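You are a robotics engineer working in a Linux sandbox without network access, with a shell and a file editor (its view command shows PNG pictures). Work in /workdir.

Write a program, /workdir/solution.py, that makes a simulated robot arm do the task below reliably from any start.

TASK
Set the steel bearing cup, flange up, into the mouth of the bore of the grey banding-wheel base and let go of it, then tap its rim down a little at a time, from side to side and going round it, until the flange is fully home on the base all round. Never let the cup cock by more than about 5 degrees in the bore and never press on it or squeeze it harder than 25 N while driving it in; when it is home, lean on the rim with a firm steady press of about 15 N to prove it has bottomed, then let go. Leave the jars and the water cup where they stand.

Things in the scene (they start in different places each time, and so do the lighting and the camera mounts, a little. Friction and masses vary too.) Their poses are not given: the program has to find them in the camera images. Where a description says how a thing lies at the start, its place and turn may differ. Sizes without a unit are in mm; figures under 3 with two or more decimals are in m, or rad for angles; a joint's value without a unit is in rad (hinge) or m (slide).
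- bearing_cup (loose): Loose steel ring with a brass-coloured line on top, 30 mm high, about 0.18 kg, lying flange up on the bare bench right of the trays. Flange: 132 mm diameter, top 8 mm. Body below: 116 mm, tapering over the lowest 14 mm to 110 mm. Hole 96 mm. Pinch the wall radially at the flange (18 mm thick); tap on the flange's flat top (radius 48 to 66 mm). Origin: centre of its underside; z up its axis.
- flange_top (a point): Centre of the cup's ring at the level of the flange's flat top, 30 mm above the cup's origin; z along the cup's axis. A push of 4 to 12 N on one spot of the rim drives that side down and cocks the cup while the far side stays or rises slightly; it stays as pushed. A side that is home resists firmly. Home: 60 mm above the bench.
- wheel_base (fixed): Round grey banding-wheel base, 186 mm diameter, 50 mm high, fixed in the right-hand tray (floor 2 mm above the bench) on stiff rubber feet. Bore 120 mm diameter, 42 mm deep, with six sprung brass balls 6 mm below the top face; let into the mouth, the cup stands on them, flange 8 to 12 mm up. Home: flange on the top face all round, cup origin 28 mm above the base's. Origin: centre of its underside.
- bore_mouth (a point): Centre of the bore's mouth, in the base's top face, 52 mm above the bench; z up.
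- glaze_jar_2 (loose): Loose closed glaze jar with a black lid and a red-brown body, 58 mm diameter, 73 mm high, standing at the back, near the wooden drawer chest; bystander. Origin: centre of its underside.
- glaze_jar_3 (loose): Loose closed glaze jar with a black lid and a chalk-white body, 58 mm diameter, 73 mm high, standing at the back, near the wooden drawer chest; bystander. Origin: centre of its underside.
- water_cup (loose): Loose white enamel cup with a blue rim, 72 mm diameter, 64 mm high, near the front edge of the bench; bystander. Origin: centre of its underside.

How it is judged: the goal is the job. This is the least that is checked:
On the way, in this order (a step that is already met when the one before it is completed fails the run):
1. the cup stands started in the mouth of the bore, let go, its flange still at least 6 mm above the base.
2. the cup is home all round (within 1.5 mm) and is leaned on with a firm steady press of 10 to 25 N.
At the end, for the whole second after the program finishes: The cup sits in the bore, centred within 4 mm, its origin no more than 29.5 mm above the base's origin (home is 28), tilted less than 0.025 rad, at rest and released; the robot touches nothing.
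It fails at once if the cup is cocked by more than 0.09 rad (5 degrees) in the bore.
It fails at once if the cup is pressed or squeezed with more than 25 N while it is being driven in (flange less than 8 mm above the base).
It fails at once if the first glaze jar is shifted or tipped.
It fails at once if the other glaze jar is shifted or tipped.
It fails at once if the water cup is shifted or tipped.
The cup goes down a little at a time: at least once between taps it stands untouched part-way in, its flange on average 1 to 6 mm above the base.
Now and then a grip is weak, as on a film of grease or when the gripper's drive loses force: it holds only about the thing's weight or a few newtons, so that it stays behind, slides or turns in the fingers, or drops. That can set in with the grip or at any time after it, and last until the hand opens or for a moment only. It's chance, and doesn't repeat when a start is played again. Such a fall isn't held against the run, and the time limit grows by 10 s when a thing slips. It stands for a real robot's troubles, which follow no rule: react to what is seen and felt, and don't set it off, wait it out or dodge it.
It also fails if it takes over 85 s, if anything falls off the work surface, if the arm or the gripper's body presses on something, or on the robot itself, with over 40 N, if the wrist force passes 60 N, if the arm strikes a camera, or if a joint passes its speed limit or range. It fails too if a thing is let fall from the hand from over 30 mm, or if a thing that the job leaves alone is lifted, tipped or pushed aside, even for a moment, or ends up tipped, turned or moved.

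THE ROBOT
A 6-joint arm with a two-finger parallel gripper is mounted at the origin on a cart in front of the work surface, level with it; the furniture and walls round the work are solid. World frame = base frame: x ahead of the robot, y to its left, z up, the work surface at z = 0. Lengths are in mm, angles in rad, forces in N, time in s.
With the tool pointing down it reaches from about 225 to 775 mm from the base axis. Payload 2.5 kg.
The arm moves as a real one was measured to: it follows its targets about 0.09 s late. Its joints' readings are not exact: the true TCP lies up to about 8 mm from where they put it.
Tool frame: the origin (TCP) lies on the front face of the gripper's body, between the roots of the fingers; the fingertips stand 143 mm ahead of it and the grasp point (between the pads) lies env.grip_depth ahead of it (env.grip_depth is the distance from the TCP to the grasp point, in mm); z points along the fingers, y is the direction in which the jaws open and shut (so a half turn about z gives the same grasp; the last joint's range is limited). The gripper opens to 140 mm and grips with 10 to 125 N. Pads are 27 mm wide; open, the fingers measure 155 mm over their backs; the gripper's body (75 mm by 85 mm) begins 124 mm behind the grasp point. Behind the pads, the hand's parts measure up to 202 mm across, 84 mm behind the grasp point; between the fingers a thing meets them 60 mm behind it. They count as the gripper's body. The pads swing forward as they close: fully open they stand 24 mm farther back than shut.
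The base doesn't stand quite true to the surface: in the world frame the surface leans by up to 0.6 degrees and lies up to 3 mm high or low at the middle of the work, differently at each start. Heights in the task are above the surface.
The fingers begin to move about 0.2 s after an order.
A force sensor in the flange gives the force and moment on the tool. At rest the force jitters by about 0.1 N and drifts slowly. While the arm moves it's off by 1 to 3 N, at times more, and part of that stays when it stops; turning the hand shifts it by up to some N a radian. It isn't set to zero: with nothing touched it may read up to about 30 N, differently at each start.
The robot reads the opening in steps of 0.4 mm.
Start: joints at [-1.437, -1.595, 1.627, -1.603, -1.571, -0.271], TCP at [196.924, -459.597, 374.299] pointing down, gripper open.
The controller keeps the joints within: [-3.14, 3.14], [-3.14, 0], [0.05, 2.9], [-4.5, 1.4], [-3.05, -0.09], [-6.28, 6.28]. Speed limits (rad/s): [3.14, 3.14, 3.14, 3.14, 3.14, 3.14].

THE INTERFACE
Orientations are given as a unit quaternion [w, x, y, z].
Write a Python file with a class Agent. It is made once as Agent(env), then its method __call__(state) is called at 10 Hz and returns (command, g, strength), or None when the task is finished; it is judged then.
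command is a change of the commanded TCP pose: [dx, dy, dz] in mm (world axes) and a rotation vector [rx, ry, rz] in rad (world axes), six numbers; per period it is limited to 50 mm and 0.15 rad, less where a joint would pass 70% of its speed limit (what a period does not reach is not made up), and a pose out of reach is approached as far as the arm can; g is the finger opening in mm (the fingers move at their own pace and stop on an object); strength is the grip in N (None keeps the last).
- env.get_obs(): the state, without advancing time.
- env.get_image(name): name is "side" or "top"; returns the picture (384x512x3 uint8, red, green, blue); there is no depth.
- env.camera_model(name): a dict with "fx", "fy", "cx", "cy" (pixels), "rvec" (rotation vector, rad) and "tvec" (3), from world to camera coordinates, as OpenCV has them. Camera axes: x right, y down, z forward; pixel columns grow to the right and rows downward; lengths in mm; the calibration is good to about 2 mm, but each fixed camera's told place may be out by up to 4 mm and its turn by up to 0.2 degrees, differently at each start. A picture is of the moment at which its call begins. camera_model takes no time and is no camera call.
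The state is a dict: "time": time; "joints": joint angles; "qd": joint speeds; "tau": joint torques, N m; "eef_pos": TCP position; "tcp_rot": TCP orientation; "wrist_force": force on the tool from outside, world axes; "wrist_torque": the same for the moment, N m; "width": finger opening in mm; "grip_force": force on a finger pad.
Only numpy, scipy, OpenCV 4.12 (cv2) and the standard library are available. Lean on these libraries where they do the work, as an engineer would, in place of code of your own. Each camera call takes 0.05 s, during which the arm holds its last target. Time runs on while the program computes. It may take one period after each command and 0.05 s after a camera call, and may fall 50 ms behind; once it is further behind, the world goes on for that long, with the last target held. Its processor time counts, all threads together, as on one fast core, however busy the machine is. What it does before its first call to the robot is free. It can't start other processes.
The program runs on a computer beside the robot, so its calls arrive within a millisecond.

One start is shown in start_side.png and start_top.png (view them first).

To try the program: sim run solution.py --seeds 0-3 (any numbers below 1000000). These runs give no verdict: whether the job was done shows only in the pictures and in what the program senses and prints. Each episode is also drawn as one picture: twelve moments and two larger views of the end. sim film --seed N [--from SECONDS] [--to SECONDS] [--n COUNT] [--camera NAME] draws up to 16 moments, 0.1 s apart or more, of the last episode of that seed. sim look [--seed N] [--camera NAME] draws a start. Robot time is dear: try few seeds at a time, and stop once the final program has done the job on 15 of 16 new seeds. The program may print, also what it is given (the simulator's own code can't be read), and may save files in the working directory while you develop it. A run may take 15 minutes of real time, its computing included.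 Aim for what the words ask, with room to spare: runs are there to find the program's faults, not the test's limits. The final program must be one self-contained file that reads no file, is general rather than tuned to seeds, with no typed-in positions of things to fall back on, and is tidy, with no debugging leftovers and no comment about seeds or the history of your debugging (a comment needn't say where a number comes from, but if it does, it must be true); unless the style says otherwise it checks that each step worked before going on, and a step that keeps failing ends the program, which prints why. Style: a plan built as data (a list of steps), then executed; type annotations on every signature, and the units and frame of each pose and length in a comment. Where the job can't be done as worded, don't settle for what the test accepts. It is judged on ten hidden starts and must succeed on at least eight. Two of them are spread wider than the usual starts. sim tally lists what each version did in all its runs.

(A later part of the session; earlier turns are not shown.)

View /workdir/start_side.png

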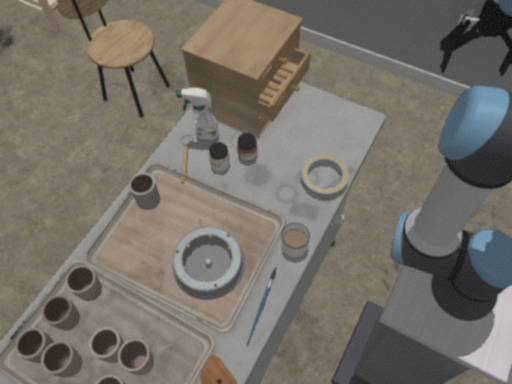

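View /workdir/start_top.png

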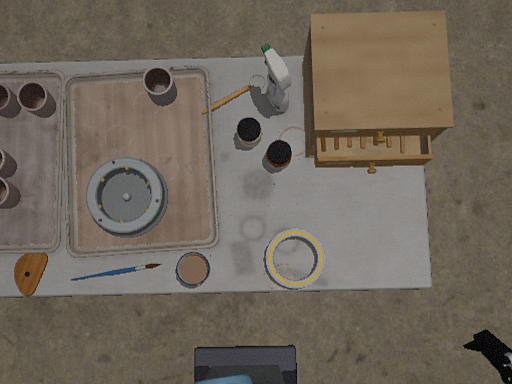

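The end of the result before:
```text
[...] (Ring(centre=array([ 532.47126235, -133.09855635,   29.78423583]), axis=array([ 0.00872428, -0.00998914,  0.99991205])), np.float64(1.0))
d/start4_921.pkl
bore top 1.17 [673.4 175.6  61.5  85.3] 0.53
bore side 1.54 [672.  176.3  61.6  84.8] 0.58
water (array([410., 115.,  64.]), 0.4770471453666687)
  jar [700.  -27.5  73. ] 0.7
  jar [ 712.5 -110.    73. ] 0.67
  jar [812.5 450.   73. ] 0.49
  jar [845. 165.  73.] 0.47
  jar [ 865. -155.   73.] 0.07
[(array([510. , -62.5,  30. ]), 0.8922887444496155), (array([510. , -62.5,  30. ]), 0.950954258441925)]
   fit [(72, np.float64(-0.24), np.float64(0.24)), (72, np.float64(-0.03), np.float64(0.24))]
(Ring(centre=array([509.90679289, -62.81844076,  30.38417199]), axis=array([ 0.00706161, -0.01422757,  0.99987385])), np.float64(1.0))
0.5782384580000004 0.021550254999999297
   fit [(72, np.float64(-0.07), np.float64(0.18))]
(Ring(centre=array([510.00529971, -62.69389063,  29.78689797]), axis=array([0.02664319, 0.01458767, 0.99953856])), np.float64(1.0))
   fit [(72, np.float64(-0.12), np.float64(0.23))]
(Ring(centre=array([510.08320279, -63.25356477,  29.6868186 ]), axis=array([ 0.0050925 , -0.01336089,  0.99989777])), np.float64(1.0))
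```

```bash
cd /workdir; cat > e1.py <<'E'

import pickle,os
def down(az):
    y=heading(az); z=-UP
    return Rotation.from_matrix(np.stack([np.cross(y,z),y,z],1))
class Agent:
    def __init__(s,env):
        s.env=env; s.g=140.;s.f=40.;s.log=[];s.ims=[];s.tag='';s.gen=s.run()
        st=env.get_obs(); s.rot=Rotation.from_quat(st['tcp_rot'],scalar_first=True)
        s.cmd=st['eef_pos']+s.rot.apply([0,0,143.])
    def __call__(s,st):
        s.st=st; s.F=st['wrist_force']; s.tip=st['eef_pos']+Rotation.from_quat(st['tcp_rot'],scalar_first=True).apply([0,0,143.])
        s.log.append((s.tag,st['time'],*s.cmd,*s.tip,*s.F,*st['wrist_torque'],st['width'],st['grip_force']))
        r=next(s.gen,None)
        if r is None or st['time']>82: pickle.dump((s.log,s.ims,{c:s.env.camera_model(c) for c in('top','side')}),open('d/e1.pkl','wb')); return None
        return r
    def step(s,p,rot=None):
        rot=s.rot if rot is None else rot
        d=p-rot.apply([0,0,143.])-s.cmd+s.rot.apply([0,0,143.]); r=(rot*s.rot.inv()).as_rotvec()
        s.cmd=np.array(p,float);s.rot=rot
        yield np.r_[d,r],s.g,s.f
    def move(s,p,rot=None,v=250):
        rot=s.rot if rot is None else rot
        a=s.cmd.copy();sl=Slerp([0,1],Rotation.concatenate([s.rot,rot]));L=np.linalg.norm(p-a)
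        n=int(np.ceil(10*max(L/v,(rot*s.rot.inv()).magnitude()/.8,np.sqrt(L/300))))
        for i in range(1,n+1):
            u=(1-np.cos(np.pi*i/n))/2
            yield from s.step(a+(p-a)*u,sl(u))
    def wait(s,n):
        for i in range(n): yield from s.step(s.cmd)
    def look(s,guess,hd=2):
        P=[c.picture() for c in s.C];B=[brassiness(p) for p in P];s.ims.append([p.astype('u1') for p in P])
        r=[fit_ring(s.C[i:i+1],B[i:i+1],Ring(guess,UP),hd) for i in(0,1)]
        print(s.tag,round(s.st['time'],1),guess.round(1),[(x.centre.round(1),x.axis.round(3),round(q,2)) for x,q in r],s.st['width'])
        return r[1][0]
    def run(s):
        s.C=C=[Camera(s.env,n) for n in('top','side')];P=[c.picture() for c in C]
        b=[locate_bore(c,p) for c,p in zip(C,P)];bore=np.mean(b,0)
        for c,x in zip(C,b): c.place+=bore-x
        cup=s.look(spot_ring(C[0],brassiness(P[0]),30)[0]).centre
        az=-2.0; out=heading(az); s.g=56.
        g=cup+57*out
        s.tag='go';yield from s.move(np.r_[g[:2],110],down(az+np.pi) if (down(az+np.pi)*s.rot.inv()).magnitude()<np.pi/2 else down(az))
        yield from s.move(np.r_[g[:2],10]);yield from s.wait(3)
        s.look(cup)
        f0=s.F[2];s.tag='bench'
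        while s.F[2]-f0<12 and s.cmd[2]>-15: yield from s.step(s.cmd-.5*UP)
        yield from s.wait(4); zb=s.tip[2]+.5
        s.tag='close';yield from s.move(np.r_[g[:2],zb+17]);s.g=0;s.f=45.
        yield from s.wait(12); cup2=s.look(cup).centre
        s.tag='lift';yield from s.move(s.cmd+65*UP);yield from s.wait(3)
        r=s.look(cup2+65*UP)
        s.tag='carry';yield from s.move(s.cmd+np.r_[(bore-r.centre)[:2],0]);yield from s.wait(3)
        for k in range(2):
            r=s.look(np.r_[bore[:2],95]);yield from s.move(s.cmd+np.r_[(bore-r.centre)[:2],-5*(1-k)*0]);yield from s.wait(2)
        s.tag='insert';yield from s.move(s.cmd-10*UP);yield from s.wait(3);f0=s.F[2];z0=s.cmd[2]
        while s.F[2]-f0<4 and s.cmd[2]>z0-19: yield from s.step(s.cmd-.7*UP)
        yield from s.wait(2);top=s.tip[2]+13;s.look(np.r_[bore[:2],top-zb])
        s.tag='release';s.g=45.;yield from s.wait(8);s.look(np.r_[bore[:2],70])
        c=s.cmd-57*out
        yield from s.move(s.cmd+25*UP);s.g=0;yield from s.wait(8)
        s.tag='face';yield from s.move(np.r_[(c+82*out)[:2],s.cmd[2]]);yield from s.move(np.r_[s.cmd[:2],zb+57]);yield from s.wait(2);f0=s.F[2]
        while s.F[2]-f0<12: yield from s.step(s.cmd-.5*UP)
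        yield from s.wait(3)
        for i,k in enumerate([0,2,1,3]*4):
            s.tag=f'mv{i}'
            yield from s.move(np.r_[s.cmd[:2],top+6]); p=c+57*heading(az+k*np.pi/2)
            yield from s.move(np.r_[p[:2],top+6]); yield from s.move(np.r_[p[:2],top+3-i//4*2.5]);yield from s.wait(2);f0=s.F[2];s.tag=f'tap{i}'
            while s.F[2]-f0<13 and s.cmd[2]>top-3*(i//4+1): yield from s.step(s.cmd-.5*UP)
            yield from s.wait(2)
E
cat p1.py e1.py > x1.py; sim run x1.py --seeds 1
```

```text
seed 1: ran (63.77 s, 0.67 s of it while the program computed)
  peaks (forces smoothed over 0.04 s; joint_speed as a share of its limit): {'wrist_N': 18.88, 'joint_speed': 0.26}
  printed:
    bore top 1.26 [677.7 195.   61.3  83.9] 0.43
    bore side 1.57 [680.6 190.5  61.6  83.6] 0.6
     0.0 [547.5 -62.5  30. ] [(array([546.9, -62.5,  28.9]), array([ 0.049, -0.014,  0.999]), np.float64(1.0)), (array([546.4, -65.7,  28.7]), array([ 0.01, -0.01,  1.  ]), np.float64(1.0))] 139.87
    go 3.7 [546.4 -65.7  28.7] [(array([546.6, -62.9,  28.7]), array([ 0.015, -0.052,  0.999]), np.float64(0.54)), (array([546.8, -66.3,  27.6]), array([ 0.011, -0.01 ,  1.   ]), np.float64(0.89))] 55.948
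    close 7.4 [546.4 -65.7  28.7] [(array([540.4, -62.5,  28.7]), array([ 0.022, -0.033,  0.999]), np.float64(0.54)), (array([540.7, -66.2,  27.5]), array([ 0.012, -0.007,  1.   ]), np.float64(0.92))] 16.548000000000002
    lift 8.3 [540.7 -66.2  92.5] [(array([540.9, -62.8,  92.5]), array([ 0.034, -0.028,  0.999]), np.float64(0.54)), (array([540.8, -66.2,  91.6]), array([0.017, 0.003, 1.   ]), np.float64(0.9))] 16.548000000000002
    carry 9.9 [679.1 192.8  95. ] [(array([679.1, 192.8,  95. ]), array([0., 0., 1.]), np.float64(0.0)), (array([678.3, 192.6,  93.8]), array([0.026, 0.014, 1.   ]), np.float64(0.85))] 16.548000000000002
    carry 10.3 [679.1 192.8  95. ] [(array([679.1, 192.8,  95. ]), array([0., 0., 1.]), np.float64(0.0)), (array([679.4, 192.7,  93.5]), array([0.025, 0.011, 1.   ]), np.float64(0.88))] 16.548000000000002
    insert 13.5 [679.1 192.8  70.8] [(array([679.4, 193.2,  70.8]), array([-0.   , -0.001,  1.   ]), np.float64(0.01)), (array([680.2, 191.6,  69.6]), array([ 0.011, -0.003,  1.   ]), np.float64(0.88))] 16.548000000000002
    release 14.4 [679.1 192.8  70. ] [(array([679.5, 193.4,  70. ]), array([-0.001, -0.001,  1.   ]), np.float64(0.01)), (array([681.3, 191.1,  68.7]), array([ 0.011, -0.001,  1.   ]), np.float64(0.89))] 44.916
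seed 1 drawn, picture: /workdir/pics/film_9_1.png
1 run
```

```bash
cd /workdir; cat > pl.py <<'E'
import pickle,numpy as np,cv2
log,ims,cams=pickle.load(open('d/e1.pkl','rb'))
for l in log:
    if l[0] in('bench','close','lift','insert','release','face','tap0','tap1','tap2','tap3','tap4','tap5','tap8','tap9','tap12','tap13','tap14','tap15'):
        print(l[0],'%.1f cmd %.2f z %.2f F %.1f %.1f %.1f  w %.1f %.0f'%(l[1],l[4],l[7],*l[8:11],l[14],l[15]))
cv2.imwrite('pics/r.png',np.vstack([np.hstack([ims[i][c][:,:,::-1] for i in (1,3,5,7)]) for c in(0,1)]))
E
python3 pl.py
```

View /workdir/pics/film_9_1.png

View /workdir/pics/r.png

```text
bench 3.9 cmd 9.50 z 9.88 F 3.1 -0.3 -2.1  w 55.9 0
bench 4.0 cmd 9.00 z 9.42 F 3.1 -0.3 -2.2  w 55.9 0
bench 4.1 cmd 8.50 z 8.92 F 2.9 -0.3 -2.4  w 55.9 0
bench 4.2 cmd 8.00 z 8.43 F 3.0 -0.7 -2.1  w 55.9 0
bench 4.3 cmd 7.50 z 7.92 F 2.9 -0.4 -2.0  w 55.9 0
bench 4.4 cmd 7.00 z 7.42 F 2.6 -0.5 -1.8  w 55.9 0
bench 4.5 cmd 6.50 z 6.93 F 2.9 -0.7 -1.7  w 55.9 0
bench 4.6 cmd 6.00 z 6.42 F 3.1 -0.9 -2.0  w 55.9 0
bench 4.7 cmd 5.50 z 5.92 F 2.7 -1.1 -2.1  w 55.9 0
bench 4.8 cmd 5.00 z 5.43 F 3.1 -0.4 -1.6  w 55.9 0
bench 4.9 cmd 4.50 z 4.93 F 2.9 -0.8 -1.4  w 55.9 0
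bench 5.0 cmd 4.00 z 4.42 F 2.7 -1.3 -1.5  w 55.9 0
bench 5.1 cmd 3.50 z 3.92 F 3.0 -0.5 -1.8  w 55.9 0
bench 5.2 cmd 3.00 z 3.42 F 3.0 -0.6 -1.4  w 55.9 0
bench 5.3 cmd 2.50 z 2.93 F 3.0 -0.7 -1.4  w 55.9 0
bench 5.4 cmd 2.00 z 2.43 F 3.0 -0.9 -1.5  w 55.9 0
bench 5.5 cmd 1.50 z 2.19 F -1.9 0.8 10.0  w 55.9 6
bench 5.6 cmd 1.50 z 2.15 F -4.2 1.6 14.3  w 55.9 8
bench 5.7 cmd 1.50 z 2.16 F -4.0 1.6 14.0  w 55.9 8
bench 5.8 cmd 1.50 z 2.15 F -4.1 1.6 14.0  w 55.9 8
bench 5.9 cmd 1.50 z 2.16 F -4.0 1.6 14.0  w 55.9 8
close 6.0 cmd 6.04 z 2.96 F 2.0 -1.5 -1.9  w 55.9 0
close 6.1 cmd 15.12 z 7.90 F 2.7 -0.3 -2.8  w 55.9 0
close 6.2 cmd 19.66 z 15.35 F 2.4 0.0 -1.5  w 55.9 0
close 6.3 cmd 19.66 z 19.22 F 2.9 -0.7 -2.2  w 55.9 0
close 6.4 cmd 19.66 z 19.69 F 2.5 -0.6 -2.2  w 55.9 0
close 6.5 cmd 19.66 z 19.67 F 2.8 -0.8 -2.5  w 33.5 0
close 6.6 cmd 19.66 z 19.84 F 4.0 0.1 0.9  w 16.5 47
close 6.7 cmd 19.66 z 19.90 F 3.2 -0.7 0.7  w 16.5 46
close 6.8 cmd 19.66 z 19.89 F 3.3 -0.6 0.5  w 16.5 46
close 6.9 cmd 19.66 z 19.88 F 3.2 -0.7 0.7  w 16.5 46
close 7.0 cmd 19.66 z 19.89 F 3.3 -0.6 0.7  w 16.5 46
close 7.1 cmd 19.66 z 19.90 F 3.3 -0.7 0.6  w 16.5 46
close 7.2 cmd 19.66 z 19.89 F 3.2 -0.8 0.8  w 16.5 46
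close 7.3 cmd 19.66 z 19.88 F 3.2 -0.7 0.5  w 16.5 46
close 7.4 cmd 19.66 z 19.89 F 3.5 -0.7 0.7  w 16.5 46
lift 7.6 cmd 25.87 z 21.27 F 3.0 -0.6 -5.2  w 16.5 46
lift 7.7 cmd 42.12 z 29.16 F 2.7 -1.5 -4.7  w 16.5 46
lift 7.8 cmd 62.20 z 45.34 F 1.9 -1.3 -2.7  w 16.5 46
lift 7.9 cmd 78.45 z 64.12 F 2.6 -0.8 -3.0  w 16.5 46
lift 8.0 cmd 84.66 z 78.30 F 2.6 -0.3 -2.0  w 16.5 46
lift 8.1 cmd 84.66 z 83.97 F 2.7 -0.6 -2.6  w 16.5 46
lift 8.2 cmd 84.66 z 84.57 F 3.3 -0.3 -3.8  w 16.5 46
lift 8.3 cmd 84.66 z 84.54 F 3.0 -0.6 -3.5  w 16.5 46
insert 10.8 cmd 79.66 z 83.26 F 2.7 -0.3 -2.9  w 16.5 46
insert 10.9 cmd 74.66 z 78.67 F 3.2 -0.5 -2.9  w 16.5 46
insert 11.0 cmd 74.66 z 74.92 F 3.0 -1.2 -4.0  w 16.5 46
insert 11.1 cmd 74.66 z 74.42 F 3.2 -0.6 -3.4  w 16.5 46
insert 11.2 cmd 74.66 z 74.44 F 3.4 -0.6 -3.5  w 16.5 46
insert 11.3 cmd 73.96 z 74.28 F 3.1 -0.5 -3.6  w 16.5 46
insert 11.4 cmd 73.26 z 73.65 F 3.5 -0.7 -3.6  w 16.5 46
insert 11.5 cmd 72.56 z 72.95 F 3.3 -0.9 -3.5  w 16.5 46
insert 11.6 cmd 71.86 z 72.24 F 3.0 -0.6 -3.4  w 16.5 46
insert 11.7 cmd 71.16 z 71.54 F 2.9 -1.1 -3.8  w 16.5 46
insert 11.8 cmd 70.46 z 70.85 F 3.0 -0.9 -3.7  w 16.5 46
insert 11.9 cmd 69.76 z 70.15 F 3.0 -0.8 -3.2  w 16.5 46
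insert 12.0 cmd 69.06 z 69.46 F 3.6 -1.7 -3.6  w 16.5 46
insert 12.1 cmd 68.36 z 68.83 F 4.1 -1.3 -3.1  w 16.5 46
insert 12.2 cmd 67.66 z 68.23 F 4.4 -1.3 -2.4  w 16.5 46
insert 12.3 cmd 66.96 z 67.62 F 5.1 -1.3 -1.5  w 16.5 46
insert 12.4 cmd 66.26 z 66.99 F 5.7 -1.9 -1.5  w 16.5 46
insert 12.5 cmd 65.56 z 66.36 F 5.7 -1.4 -1.1  w 16.5 46
insert 12.6 cmd 64.86 z 65.68 F 6.1 -1.5 -1.0  w 16.5 46
insert 12.7 cmd 64.16 z 65.02 F 6.2 -1.6 -0.5  w 16.5 46
insert 12.8 cmd 63.46 z 64.35 F 6.3 -2.0 -1.0  w 16.5 46
insert 12.9 cmd 62.76 z 63.69 F 7.0 -2.2 -0.9  w 16.5 46
insert 13.0 cmd 62.06 z 63.01 F 6.7 -3.6 -0.5  w 16.5 47
insert 13.1 cmd 61.36 z 62.34 F 6.5 -3.4 -0.4  w 16.5 47
insert 13.2 cmd 60.66 z 61.67 F 6.1 -4.1 0.2  w 16.5 47
insert 13.3 cmd 59.96 z 61.00 F 6.3 -3.6 0.6  w 16.5 47
insert 13.4 cmd 59.96 z 60.52 F 6.0 -4.1 0.9  w 16.5 47
insert 13.5 cmd 59.96 z 60.47 F 5.9 -4.0 1.0  w 16.5 47
release 13.7 cmd 59.96 z 60.46 F 5.9 -3.9 0.9  w 16.5 47
release 13.8 cmd 59.96 z 60.46 F 6.0 -3.8 1.1  w 16.5 47
release 13.9 cmd 59.96 z 60.02 F 2.9 -0.4 -1.9  w 38.6 0
release 14.0 cmd 59.96 z 59.97 F 3.0 -0.5 -1.9  w 44.9 0
release 14.1 cmd 59.96 z 59.96 F 2.6 -0.4 -1.9  w 44.9 0
release 14.2 cmd 59.96 z 59.97 F 2.9 -0.4 -1.9  w 44.9 0
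release 14.3 cmd 59.96 z 59.96 F 2.9 -0.5 -1.9  w 44.9 0
release 14.4 cmd 59.96 z 59.95 F 2.9 -0.5 -1.9  w 44.9 0
release 14.6 cmd 66.21 z 61.46 F 3.5 -0.1 -3.2  w 44.9 0
release 14.7 cmd 78.71 z 68.61 F 3.8 -0.9 -3.2  w 44.9 0
release 14.8 cmd 84.96 z 79.05 F 3.7 -0.9 -1.6  w 44.9 0
release 14.9 cmd 84.96 z 84.45 F 2.9 -0.8 -1.5  w 44.9 0
release 15.0 cmd 84.96 z 85.03 F 2.9 -0.9 -2.0  w 44.9 0
release 15.1 cmd 84.96 z 84.98 F 2.8 -1.2 -2.1  w 22.5 0
release 15.2 cmd 84.96 z 84.96 F 2.9 -1.0 -2.1  w 0.8 0
release 15.3 cmd 84.96 z 84.96 F 2.6 -0.9 -2.2  w 0.0 0
release 15.4 cmd 84.96 z 84.96 F 2.9 -0.9 -2.2  w 0.0 0
release 15.5 cmd 84.96 z 84.96 F 2.8 -1.0 -2.2  w 0.0 0
release 15.6 cmd 84.96 z 84.96 F 2.8 -1.0 -2.2  w 0.0 0
face 15.7 cmd 84.96 z 84.88 F 2.7 -0.8 -2.8  w 0.0 0
face 15.8 cmd 84.96 z 84.90 F 3.6 0.0 -3.0  w 0.0 0
face 15.9 cmd 84.96 z 84.94 F 2.9 -1.0 -3.3  w 0.0 0
face 16.0 cmd 78.64 z 83.48 F 3.1 -2.2 -0.8  w 0.0 0
face 16.1 cmd 65.99 z 76.24 F 2.1 -1.7 -1.5  w 0.0 0
face 16.2 cmd 59.66 z 65.65 F 2.0 -0.4 -2.3  w 0.0 0
face 16.3 cmd 59.66 z 60.23 F 3.0 -0.1 -2.5  w 0.0 0
face 16.4 cmd 59.66 z 59.60 F 3.1 -1.0 -1.9  w 0.0 0
face 16.5 cmd 59.16 z 59.52 F 3.0 -1.0 -1.8  w 0.0 0
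face 16.6 cmd 58.66 z 59.08 F 2.9 -0.7 -1.8  w 0.0 0
face 16.7 cmd 58.16 z 58.59 F 2.6 -0.7 -1.6  w 0.0 0
face 16.8 cmd 57.66 z 58.08 F 2.7 -0.9 -1.7  w 0.0 0
face 16.9 cmd 57.16 z 57.58 F 3.1 -0.8 -1.8  w 0.0 0
face 17.0 cmd 56.66 z 57.08 F 2.7 -0.8 -1.4  w 0.0 0
face 17.1 cmd 56.16 z 56.58 F 2.8 -0.6 -1.7  w 0.0 0
face 17.2 cmd 55.66 z 56.08 F 2.9 -0.5 -1.8  w 0.0 0
face 17.3 cmd 55.16 z 55.72 F 1.1 -0.4 2.1  w -0.0 2
face 17.4 cmd 54.66 z 55.51 F -0.7 -0.8 6.2  w -0.0 4
face 17.5 cmd 54.16 z 55.31 F -2.6 -0.7 10.2  w 0.0 6
face 17.6 cmd 54.16 z 55.21 F -3.8 -0.9 12.7  w 0.0 7
face 17.7 cmd 54.16 z 55.22 F -3.8 -0.7 12.4  w 0.0 7
face 17.8 cmd 54.16 z 55.21 F -4.1 -0.7 12.3  w 0.0 7
tap0 18.8 cmd 75.97 z 76.33 F 3.3 -1.1 -2.0  w -0.0 0
tap0 18.9 cmd 75.47 z 75.89 F 3.2 -1.3 -1.5  w -0.0 0
tap0 19.0 cmd 74.97 z 75.43 F 2.9 -1.4 -0.6  w 0.0 1
tap0 19.1 cmd 74.47 z 75.03 F 2.9 -1.4 -0.4  w -0.0 1
tap0 19.2 cmd 73.97 z 74.56 F 2.6 -1.9 0.2  w -0.0 1
tap0 19.3 cmd 73.47 z 74.09 F 2.9 -2.0 -0.0  w -0.0 1
tap0 19.4 cmd 72.97 z 73.61 F 3.3 -2.4 0.2  w -0.0 1
tap0 19.5 cmd 72.47 z 73.13 F 2.8 -2.2 0.7  w -0.0 1
tap0 19.6 cmd 71.97 z 72.63 F 2.7 -2.5 0.8  w -0.0 1
tap0 19.7 cmd 71.47 z 72.15 F 2.2 -2.7 0.9  w -0.0 1
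tap0 19.8 cmd 70.97 z 71.64 F 2.7 -2.9 0.7  w -0.0 1
tap0 19.9 cmd 70.47 z 71.15 F 2.3 -2.5 0.5  w -0.0 1
tap0 20.0 cmd 70.47 z 70.78 F 2.4 -2.4 0.6  w -0.0 1
tap0 20.1 cmd 70.47 z 70.73 F 2.3 -2.6 0.6  w -0.0 1
tap1 21.4 cmd 75.97 z 76.37 F 2.6 -0.8 -0.8  w -0.0 1
tap1 21.5 cmd 75.47 z 76.05 F 2.5 -0.7 -0.1  w -0.0 1
tap1 21.6 cmd 74.97 z 75.61 F 2.8 -0.7 -0.0  w 0.0 1
tap1 21.7 cmd 74.47 z 75.14 F 2.9 -0.4 0.4  w 0.0 1
tap1 21.8 cmd 73.97 z 74.66 F 3.2 0.1 0.4  w 0.0 1
tap1 21.9 cmd 73.47 z 74.15 F 2.8 0.1 0.5  w 0.0 1
tap1 22.0 cmd 72.97 z 73.67 F 2.8 -0.0 0.1  w 0.0 1
tap1 22.1 cmd 72.47 z 73.18 F 3.1 0.4 0.4  w 0.0 1
tap1 22.2 cmd 71.97 z 72.69 F 3.0 0.1 0.5  w 0.0 1
tap1 22.3 cmd 71.47 z 72.20 F 3.3 0.3 0.7  w 0.0 1
tap1 22.4 cmd 70.97 z 71.71 F 2.9 0.6 0.7  w 0.0 1
tap1 22.5 cmd 70.47 z 71.24 F 2.8 0.3 1.1  w -0.0 1
tap1 22.6 cmd 70.47 z 70.88 F 3.0 0.9 1.1  w -0.0 1
tap1 22.7 cmd 70.47 z 70.82 F 2.8 0.5 1.0  w -0.0 1
tap2 23.9 cmd 75.97 z 76.33 F 3.2 -0.9 -1.8  w -0.0 0
tap2 24.0 cmd 75.47 z 75.89 F 3.3 -0.1 -1.9  w -0.0 0
tap2 24.1 cmd 74.97 z 75.39 F 2.7 -1.1 -1.9  w -0.0 0
tap2 24.2 cmd 74.47 z 74.89 F 2.9 -0.7 -1.4  w -0.0 0
tap2 24.3 cmd 73.97 z 74.39 F 3.2 -0.8 -1.4  w -0.0 0
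tap2 24.4 cmd 73.47 z 73.89 F 3.0 -0.6 -2.0  w -0.0 0
tap2 24.5 cmd 72.97 z 73.40 F 3.3 -0.5 -2.0  w -0.0 0
tap2 24.6 cmd 72.47 z 72.88 F 2.9 -0.6 -2.0  w -0.0 0
tap2 24.7 cmd 71.97 z 72.39 F 3.1 -0.2 -1.7  w -0.0 0
tap2 24.8 cmd 71.47 z 71.93 F 2.6 -0.5 -0.2  w 0.0 1
tap2 24.9 cmd 70.97 z 71.61 F 2.9 -0.7 0.2  w 0.0 1
tap2 25.0 cmd 70.47 z 71.20 F 3.4 -1.1 0.7  w 0.0 1
tap2 25.1 cmd 70.47 z 70.86 F 3.6 -0.9 0.7  w 0.0 1
tap2 25.2 cmd 70.47 z 70.82 F 3.5 -0.8 0.8  w 0.0 1
tap3 26.5 cmd 75.97 z 76.35 F 3.4 -0.8 -2.2  w -0.0 0
tap3 26.6 cmd 75.47 z 75.89 F 3.3 -0.7 -2.1  w -0.0 0
tap3 26.7 cmd 74.97 z 75.39 F 3.1 -0.9 -1.7  w -0.0 0
tap3 26.8 cmd 74.47 z 74.90 F 2.9 -1.3 -1.4  w -0.0 0
tap3 26.9 cmd 73.97 z 74.39 F 3.1 -0.7 -1.3  w -0.0 0
tap3 27.0 cmd 73.47 z 73.89 F 3.3 -0.9 -1.8  w -0.0 0
tap3 27.1 cmd 72.97 z 73.40 F 3.1 -1.1 -1.9  w -0.0 0
tap3 27.2 cmd 72.47 z 72.89 F 3.2 -1.1 -1.8  w -0.0 0
tap3 27.3 cmd 71.97 z 72.43 F 2.5 -0.9 -0.4  w 0.0 1
tap3 27.4 cmd 71.47 z 72.02 F 1.8 -0.3 0.3  w 0.0 1
tap3 27.5 cmd 70.97 z 71.56 F 1.2 -0.6 0.6  w 0.0 1
tap3 27.6 cmd 70.47 z 71.08 F 1.5 -0.4 0.9  w 0.0 1
tap3 27.7 cmd 70.47 z 70.72 F 1.6 -0.5 0.9  w 0.0 1
tap3 27.8 cmd 70.47 z 70.66 F 1.5 -0.3 0.8  w 0.0 1
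tap4 29.1 cmd 73.47 z 73.84 F 3.3 -0.2 -2.3  w 0.0 0
tap4 29.2 cmd 72.97 z 73.39 F 3.2 -0.4 -2.0  w 0.0 0
tap4 29.3 cmd 72.47 z 72.89 F 2.9 -0.4 -2.1  w 0.0 0
tap4 29.4 cmd 71.97 z 72.38 F 2.8 -0.3 -2.1  w 0.0 0
tap4 29.5 cmd 71.47 z 72.02 F 2.2 -0.7 0.3  w 0.0 1
tap4 29.6 cmd 70.97 z 71.60 F 2.6 -1.2 0.8  w 0.0 1
tap4 29.7 cmd 70.47 z 71.13 F 2.5 -1.4 0.6  w 0.0 1
tap4 29.8 cmd 69.97 z 70.65 F 2.1 -1.9 0.7  w -0.0 1
tap4 29.9 cmd 69.47 z 70.16 F 2.4 -1.8 0.8  w -0.0 1
tap4 30.0 cmd 68.97 z 69.68 F 2.5 -1.8 1.0  w -0.0 1
tap4 30.1 cmd 68.47 z 69.18 F 1.8 -2.0 1.3  w -0.0 1
tap4 30.2 cmd 67.97 z 68.66 F 2.0 -1.9 0.7  w -0.0 1
tap4 30.3 cmd 67.47 z 68.15 F 2.3 -1.8 1.0  w -0.0 1
tap4 30.4 cmd 67.47 z 67.78 F 2.5 -1.5 0.7  w -0.0 1
tap4 30.5 cmd 67.47 z 67.71 F 2.3 -1.6 0.9  w -0.0 1
tap5 31.9 cmd 73.47 z 73.83 F 2.7 -0.8 -2.1  w -0.0 0
tap5 32.0 cmd 72.97 z 73.39 F 2.8 -0.6 -1.9  w 0.0 0
tap5 32.1 cmd 72.47 z 72.90 F 2.8 -0.6 -2.2  w -0.0 0
tap5 32.2 cmd 71.97 z 72.38 F 2.6 -0.9 -1.6  w -0.0 0
tap5 32.3 cmd 71.47 z 72.07 F 2.1 -0.8 0.5  w -0.0 1
tap5 32.4 cmd 70.97 z 71.68 F 2.4 -0.4 0.4  w -0.0 1
tap5 32.5 cmd 70.47 z 71.21 F 2.3 -0.1 0.9  w 0.0 1
tap5 32.6 cmd 69.97 z 70.73 F 2.4 -0.3 0.8  w 0.0 1
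tap5 32.7 cmd 69.47 z 70.23 F 2.3 -0.1 1.2  w 0.0 1
tap5 32.8 cmd 68.97 z 69.75 F 2.5 0.3 1.2  w 0.0 1
tap5 32.9 cmd 68.47 z 69.25 F 2.9 0.3 1.0  w 0.0 1
tap5 33.0 cmd 67.97 z 68.73 F 2.5 0.1 1.2  w 0.0 1
tap5 33.1 cmd 67.47 z 68.23 F 2.5 0.1 0.7  w 0.0 1
tap5 33.2 cmd 67.47 z 67.86 F 2.9 -0.1 0.9  w -0.0 1
tap5 33.3 cmd 67.47 z 67.80 F 2.8 0.2 1.0  w -0.0 1
tap8 40.1 cmd 70.97 z 71.32 F 2.7 -1.0 -1.4  w -0.0 0
tap8 40.2 cmd 70.47 z 70.88 F 2.8 -0.4 -1.6  w -0.0 0
tap8 40.3 cmd 69.97 z 70.39 F 2.8 -0.7 -1.8  w -0.0 0
tap8 40.4 cmd 69.47 z 69.89 F 2.7 -0.8 -1.4  w -0.0 0
tap8 40.5 cmd 68.97 z 69.38 F 2.9 -0.7 -1.6  w -0.0 0
tap8 40.6 cmd 68.47 z 68.88 F 3.1 -0.6 -1.4  w 0.0 0
tap8 40.7 cmd 67.97 z 68.54 F 2.3 -1.0 0.6  w 0.0 1
tap8 40.8 cmd 67.47 z 68.09 F 2.4 -1.1 0.6  w 0.0 1
tap8 40.9 cmd 66.97 z 67.62 F 2.6 -1.1 0.9  w 0.0 1
tap8 41.0 cmd 66.47 z 67.13 F 2.7 -1.6 1.2  w -0.0 1
tap8 41.1 cmd 65.97 z 66.65 F 2.3 -1.8 1.3  w -0.0 1
tap8 41.2 cmd 65.47 z 66.15 F 2.6 -2.1 1.2  w -0.0 1
tap8 41.3 cmd 64.97 z 65.61 F 2.6 -1.8 0.9  w -0.0 1
tap8 41.4 cmd 64.47 z 65.08 F 1.8 -2.1 0.9  w -0.0 1
tap8 41.5 cmd 64.47 z 64.69 F 2.2 -2.2 0.8  w -0.0 1
tap8 41.6 cmd 64.47 z 64.66 F 2.1 -1.9 0.9  w -0.0 1
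tap9 43.1 cmd 70.97 z 71.33 F 2.6 -0.6 -1.7  w -0.0 0
tap9 43.2 cmd 70.47 z 70.90 F 2.9 -0.3 -1.8  w -0.0 0
tap9 43.3 cmd 69.97 z 70.38 F 2.9 -0.1 -1.7  w -0.0 0
tap9 43.4 cmd 69.47 z 69.89 F 2.6 -0.9 -1.8  w -0.0 0
tap9 43.5 cmd 68.97 z 69.39 F 3.4 -0.7 -1.6  w -0.0 0
tap9 43.6 cmd 68.47 z 68.89 F 3.2 -0.8 -2.0  w -0.0 0
tap9 43.7 cmd 67.97 z 68.44 F 2.8 -1.1 -0.4  w -0.0 1
tap9 43.8 cmd 67.47 z 68.11 F 2.7 -1.0 0.3  w -0.0 1
tap9 43.9 cmd 66.97 z 67.66 F 2.8 -1.1 0.5  w -0.0 1
tap9 44.0 cmd 66.47 z 67.19 F 2.5 -0.7 0.9  w 0.0 1
tap9 44.1 cmd 65.97 z 66.68 F 2.7 -0.7 0.8  w 0.0 1
tap9 44.2 cmd 65.47 z 66.16 F 3.0 -0.3 0.6  w 0.0 1
tap9 44.3 cmd 64.97 z 65.62 F 2.8 -0.1 -0.2  w 0.0 1
tap9 44.4 cmd 64.47 z 65.09 F 2.5 0.1 -0.1  w 0.0 1
tap9 44.5 cmd 64.47 z 64.70 F 3.1 0.1 -0.5  w 0.0 1
tap9 44.6 cmd 64.47 z 64.65 F 3.0 -0.0 -0.6  w 0.0 1
tap12 51.9 cmd 68.47 z 68.84 F 3.1 -0.7 -1.4  w -0.0 0
tap12 52.0 cmd 67.97 z 68.38 F 2.9 -0.8 -1.6  w -0.0 0
tap12 52.1 cmd 67.47 z 67.89 F 3.1 -1.2 -1.6  w -0.0 0
tap12 52.2 cmd 66.97 z 67.39 F 3.0 -0.9 -1.7  w -0.0 0
tap12 52.3 cmd 66.47 z 66.88 F 2.9 -1.0 -1.7  w -0.0 0
tap12 52.4 cmd 65.97 z 66.38 F 3.3 -0.8 -1.5  w -0.0 0
tap12 52.5 cmd 65.47 z 65.88 F 3.1 -0.6 -1.6  w -0.0 0
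tap12 52.6 cmd 64.97 z 65.39 F 2.9 -1.1 -1.4  w -0.0 0
tap12 52.7 cmd 64.47 z 64.89 F 2.7 -0.6 -1.3  w -0.0 0
tap12 52.8 cmd 63.97 z 64.48 F 2.5 -0.7 0.3  w -0.0 1
tap12 52.9 cmd 63.47 z 64.14 F 1.6 -0.6 2.6  w -0.0 2
tap12 53.0 cmd 62.97 z 63.90 F -0.0 -0.8 6.1  w -0.0 4
tap12 53.1 cmd 62.47 z 63.70 F -1.2 -1.2 9.5  w -0.0 6
tap12 53.2 cmd 61.97 z 63.49 F -2.3 -1.0 12.7  w 0.0 7
tap12 53.3 cmd 61.97 z 63.37 F -3.2 -1.2 14.9  w 0.0 8
tap12 53.4 cmd 61.97 z 63.38 F -3.3 -1.1 14.7  w 0.0 8
tap13 54.9 cmd 68.47 z 68.83 F 3.2 -0.8 -1.9  w -0.0 0
tap13 55.0 cmd 67.97 z 68.39 F 3.4 -0.5 -1.8  w 0.0 0
tap13 55.1 cmd 67.47 z 67.89 F 2.8 -0.6 -1.9  w -0.0 0
tap13 55.2 cmd 66.97 z 67.38 F 2.9 -0.4 -1.9  w -0.0 0
tap13 55.3 cmd 66.47 z 66.88 F 3.3 -0.4 -1.8  w -0.0 0
tap13 55.4 cmd 65.97 z 66.39 F 3.1 -0.8 -1.7  w -0.0 0
tap13 55.5 cmd 65.47 z 65.89 F 2.9 -0.5 -1.8  w 0.0 0
tap13 55.6 cmd 64.97 z 65.40 F 3.4 -0.5 -1.9  w 0.0 0
tap13 55.7 cmd 64.47 z 64.89 F 3.4 -0.5 -1.7  w -0.0 0
tap13 55.8 cmd 63.97 z 64.41 F 2.6 -0.6 -0.3  w -0.0 1
tap13 55.9 cmd 63.47 z 64.14 F 1.5 -0.4 1.9  w -0.0 2
tap13 56.0 cmd 62.97 z 63.92 F 0.5 -0.9 5.2  w -0.0 3
tap13 56.1 cmd 62.47 z 63.72 F -0.8 -1.1 8.0  w 0.0 5
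tap13 56.2 cmd 61.97 z 63.54 F -1.9 -0.8 11.1  w 0.0 6
tap13 56.3 cmd 61.97 z 63.43 F -2.3 -1.0 12.2  w 0.0 7
tap13 56.4 cmd 61.97 z 63.45 F -2.2 -0.9 12.3  w 0.0 7
tap14 57.8 cmd 68.47 z 68.83 F 3.6 -0.6 -1.4  w -0.0 0
tap14 57.9 cmd 67.97 z 68.39 F 3.2 -0.2 -1.4  w -0.0 0
tap14 58.0 cmd 67.47 z 67.88 F 2.8 -0.5 -1.6  w -0.0 0
tap14 58.1 cmd 66.97 z 67.39 F 2.8 -1.0 -1.2  w -0.0 0
tap14 58.2 cmd 66.47 z 66.89 F 2.7 -0.5 -1.6  w -0.0 0
tap14 58.3 cmd 65.97 z 66.39 F 3.0 -0.4 -1.8  w -0.0 0
tap14 58.4 cmd 65.47 z 65.89 F 3.0 -0.4 -1.9  w -0.0 0
tap14 58.5 cmd 64.97 z 65.39 F 2.7 -0.5 -1.8  w -0.0 0
tap14 58.6 cmd 64.47 z 64.88 F 3.2 -0.7 -1.5  w -0.0 0
tap14 58.7 cmd 63.97 z 64.39 F 3.4 -1.2 -1.7  w -0.0 0
tap14 58.8 cmd 63.47 z 64.06 F 2.2 -0.8 0.9  w -0.0 1
tap14 58.9 cmd 62.97 z 63.84 F 1.1 -0.9 3.6  w -0.0 3
tap14 59.0 cmd 62.47 z 63.63 F -0.6 -1.0 6.3  w 0.0 4
tap14 59.1 cmd 61.97 z 63.44 F -1.8 -1.4 9.5  w 0.0 6
tap14 59.2 cmd 61.47 z 63.25 F -2.2 -1.2 12.0  w 0.0 7
tap14 59.3 cmd 61.47 z 63.15 F -3.3 -1.4 13.7  w 0.0 8
tap14 59.4 cmd 61.47 z 63.16 F -2.6 -1.1 13.5  w 0.0 8
tap15 60.9 cmd 68.47 z 68.83 F 2.7 -0.6 -1.7  w -0.0 0
tap15 61.0 cmd 67.97 z 68.40 F 2.9 -0.8 -1.5  w -0.0 0
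tap15 61.1 cmd 67.47 z 67.89 F 2.4 -0.8 -1.7  w -0.0 0
tap15 61.2 cmd 66.97 z 67.39 F 2.5 -0.6 -1.6  w -0.0 0
tap15 61.3 cmd 66.47 z 66.89 F 3.1 -0.9 -1.6  w -0.0 0
tap15 61.4 cmd 65.97 z 66.38 F 2.3 -1.2 -1.9  w -0.0 0
tap15 61.5 cmd 65.47 z 65.88 F 2.6 -1.4 -1.7  w -0.0 0
tap15 61.6 cmd 64.97 z 65.38 F 2.9 -1.3 -1.7  w -0.0 0
tap15 61.7 cmd 64.47 z 64.89 F 2.8 -1.0 -1.5  w -0.0 0
tap15 61.8 cmd 63.97 z 64.45 F 2.3 -0.9 0.9  w -0.0 1
tap15 61.9 cmd 63.47 z 64.19 F 0.4 -0.9 4.7  w -0.0 3
tap15 62.0 cmd 62.97 z 63.97 F -1.1 -1.4 7.8  w 0.0 5
tap15 62.1 cmd 62.47 z 63.74 F -2.5 -1.6 11.3  w 0.0 6
tap15 62.2 cmd 61.97 z 63.54 F -3.6 -1.9 14.5  w 0.0 8
tap15 62.3 cmd 61.97 z 63.44 F -3.9 -1.6 16.2  w 0.0 9
tap15 62.4 cmd 61.97 z 63.45 F -3.4 -1.8 15.4  w 0.0 9
```

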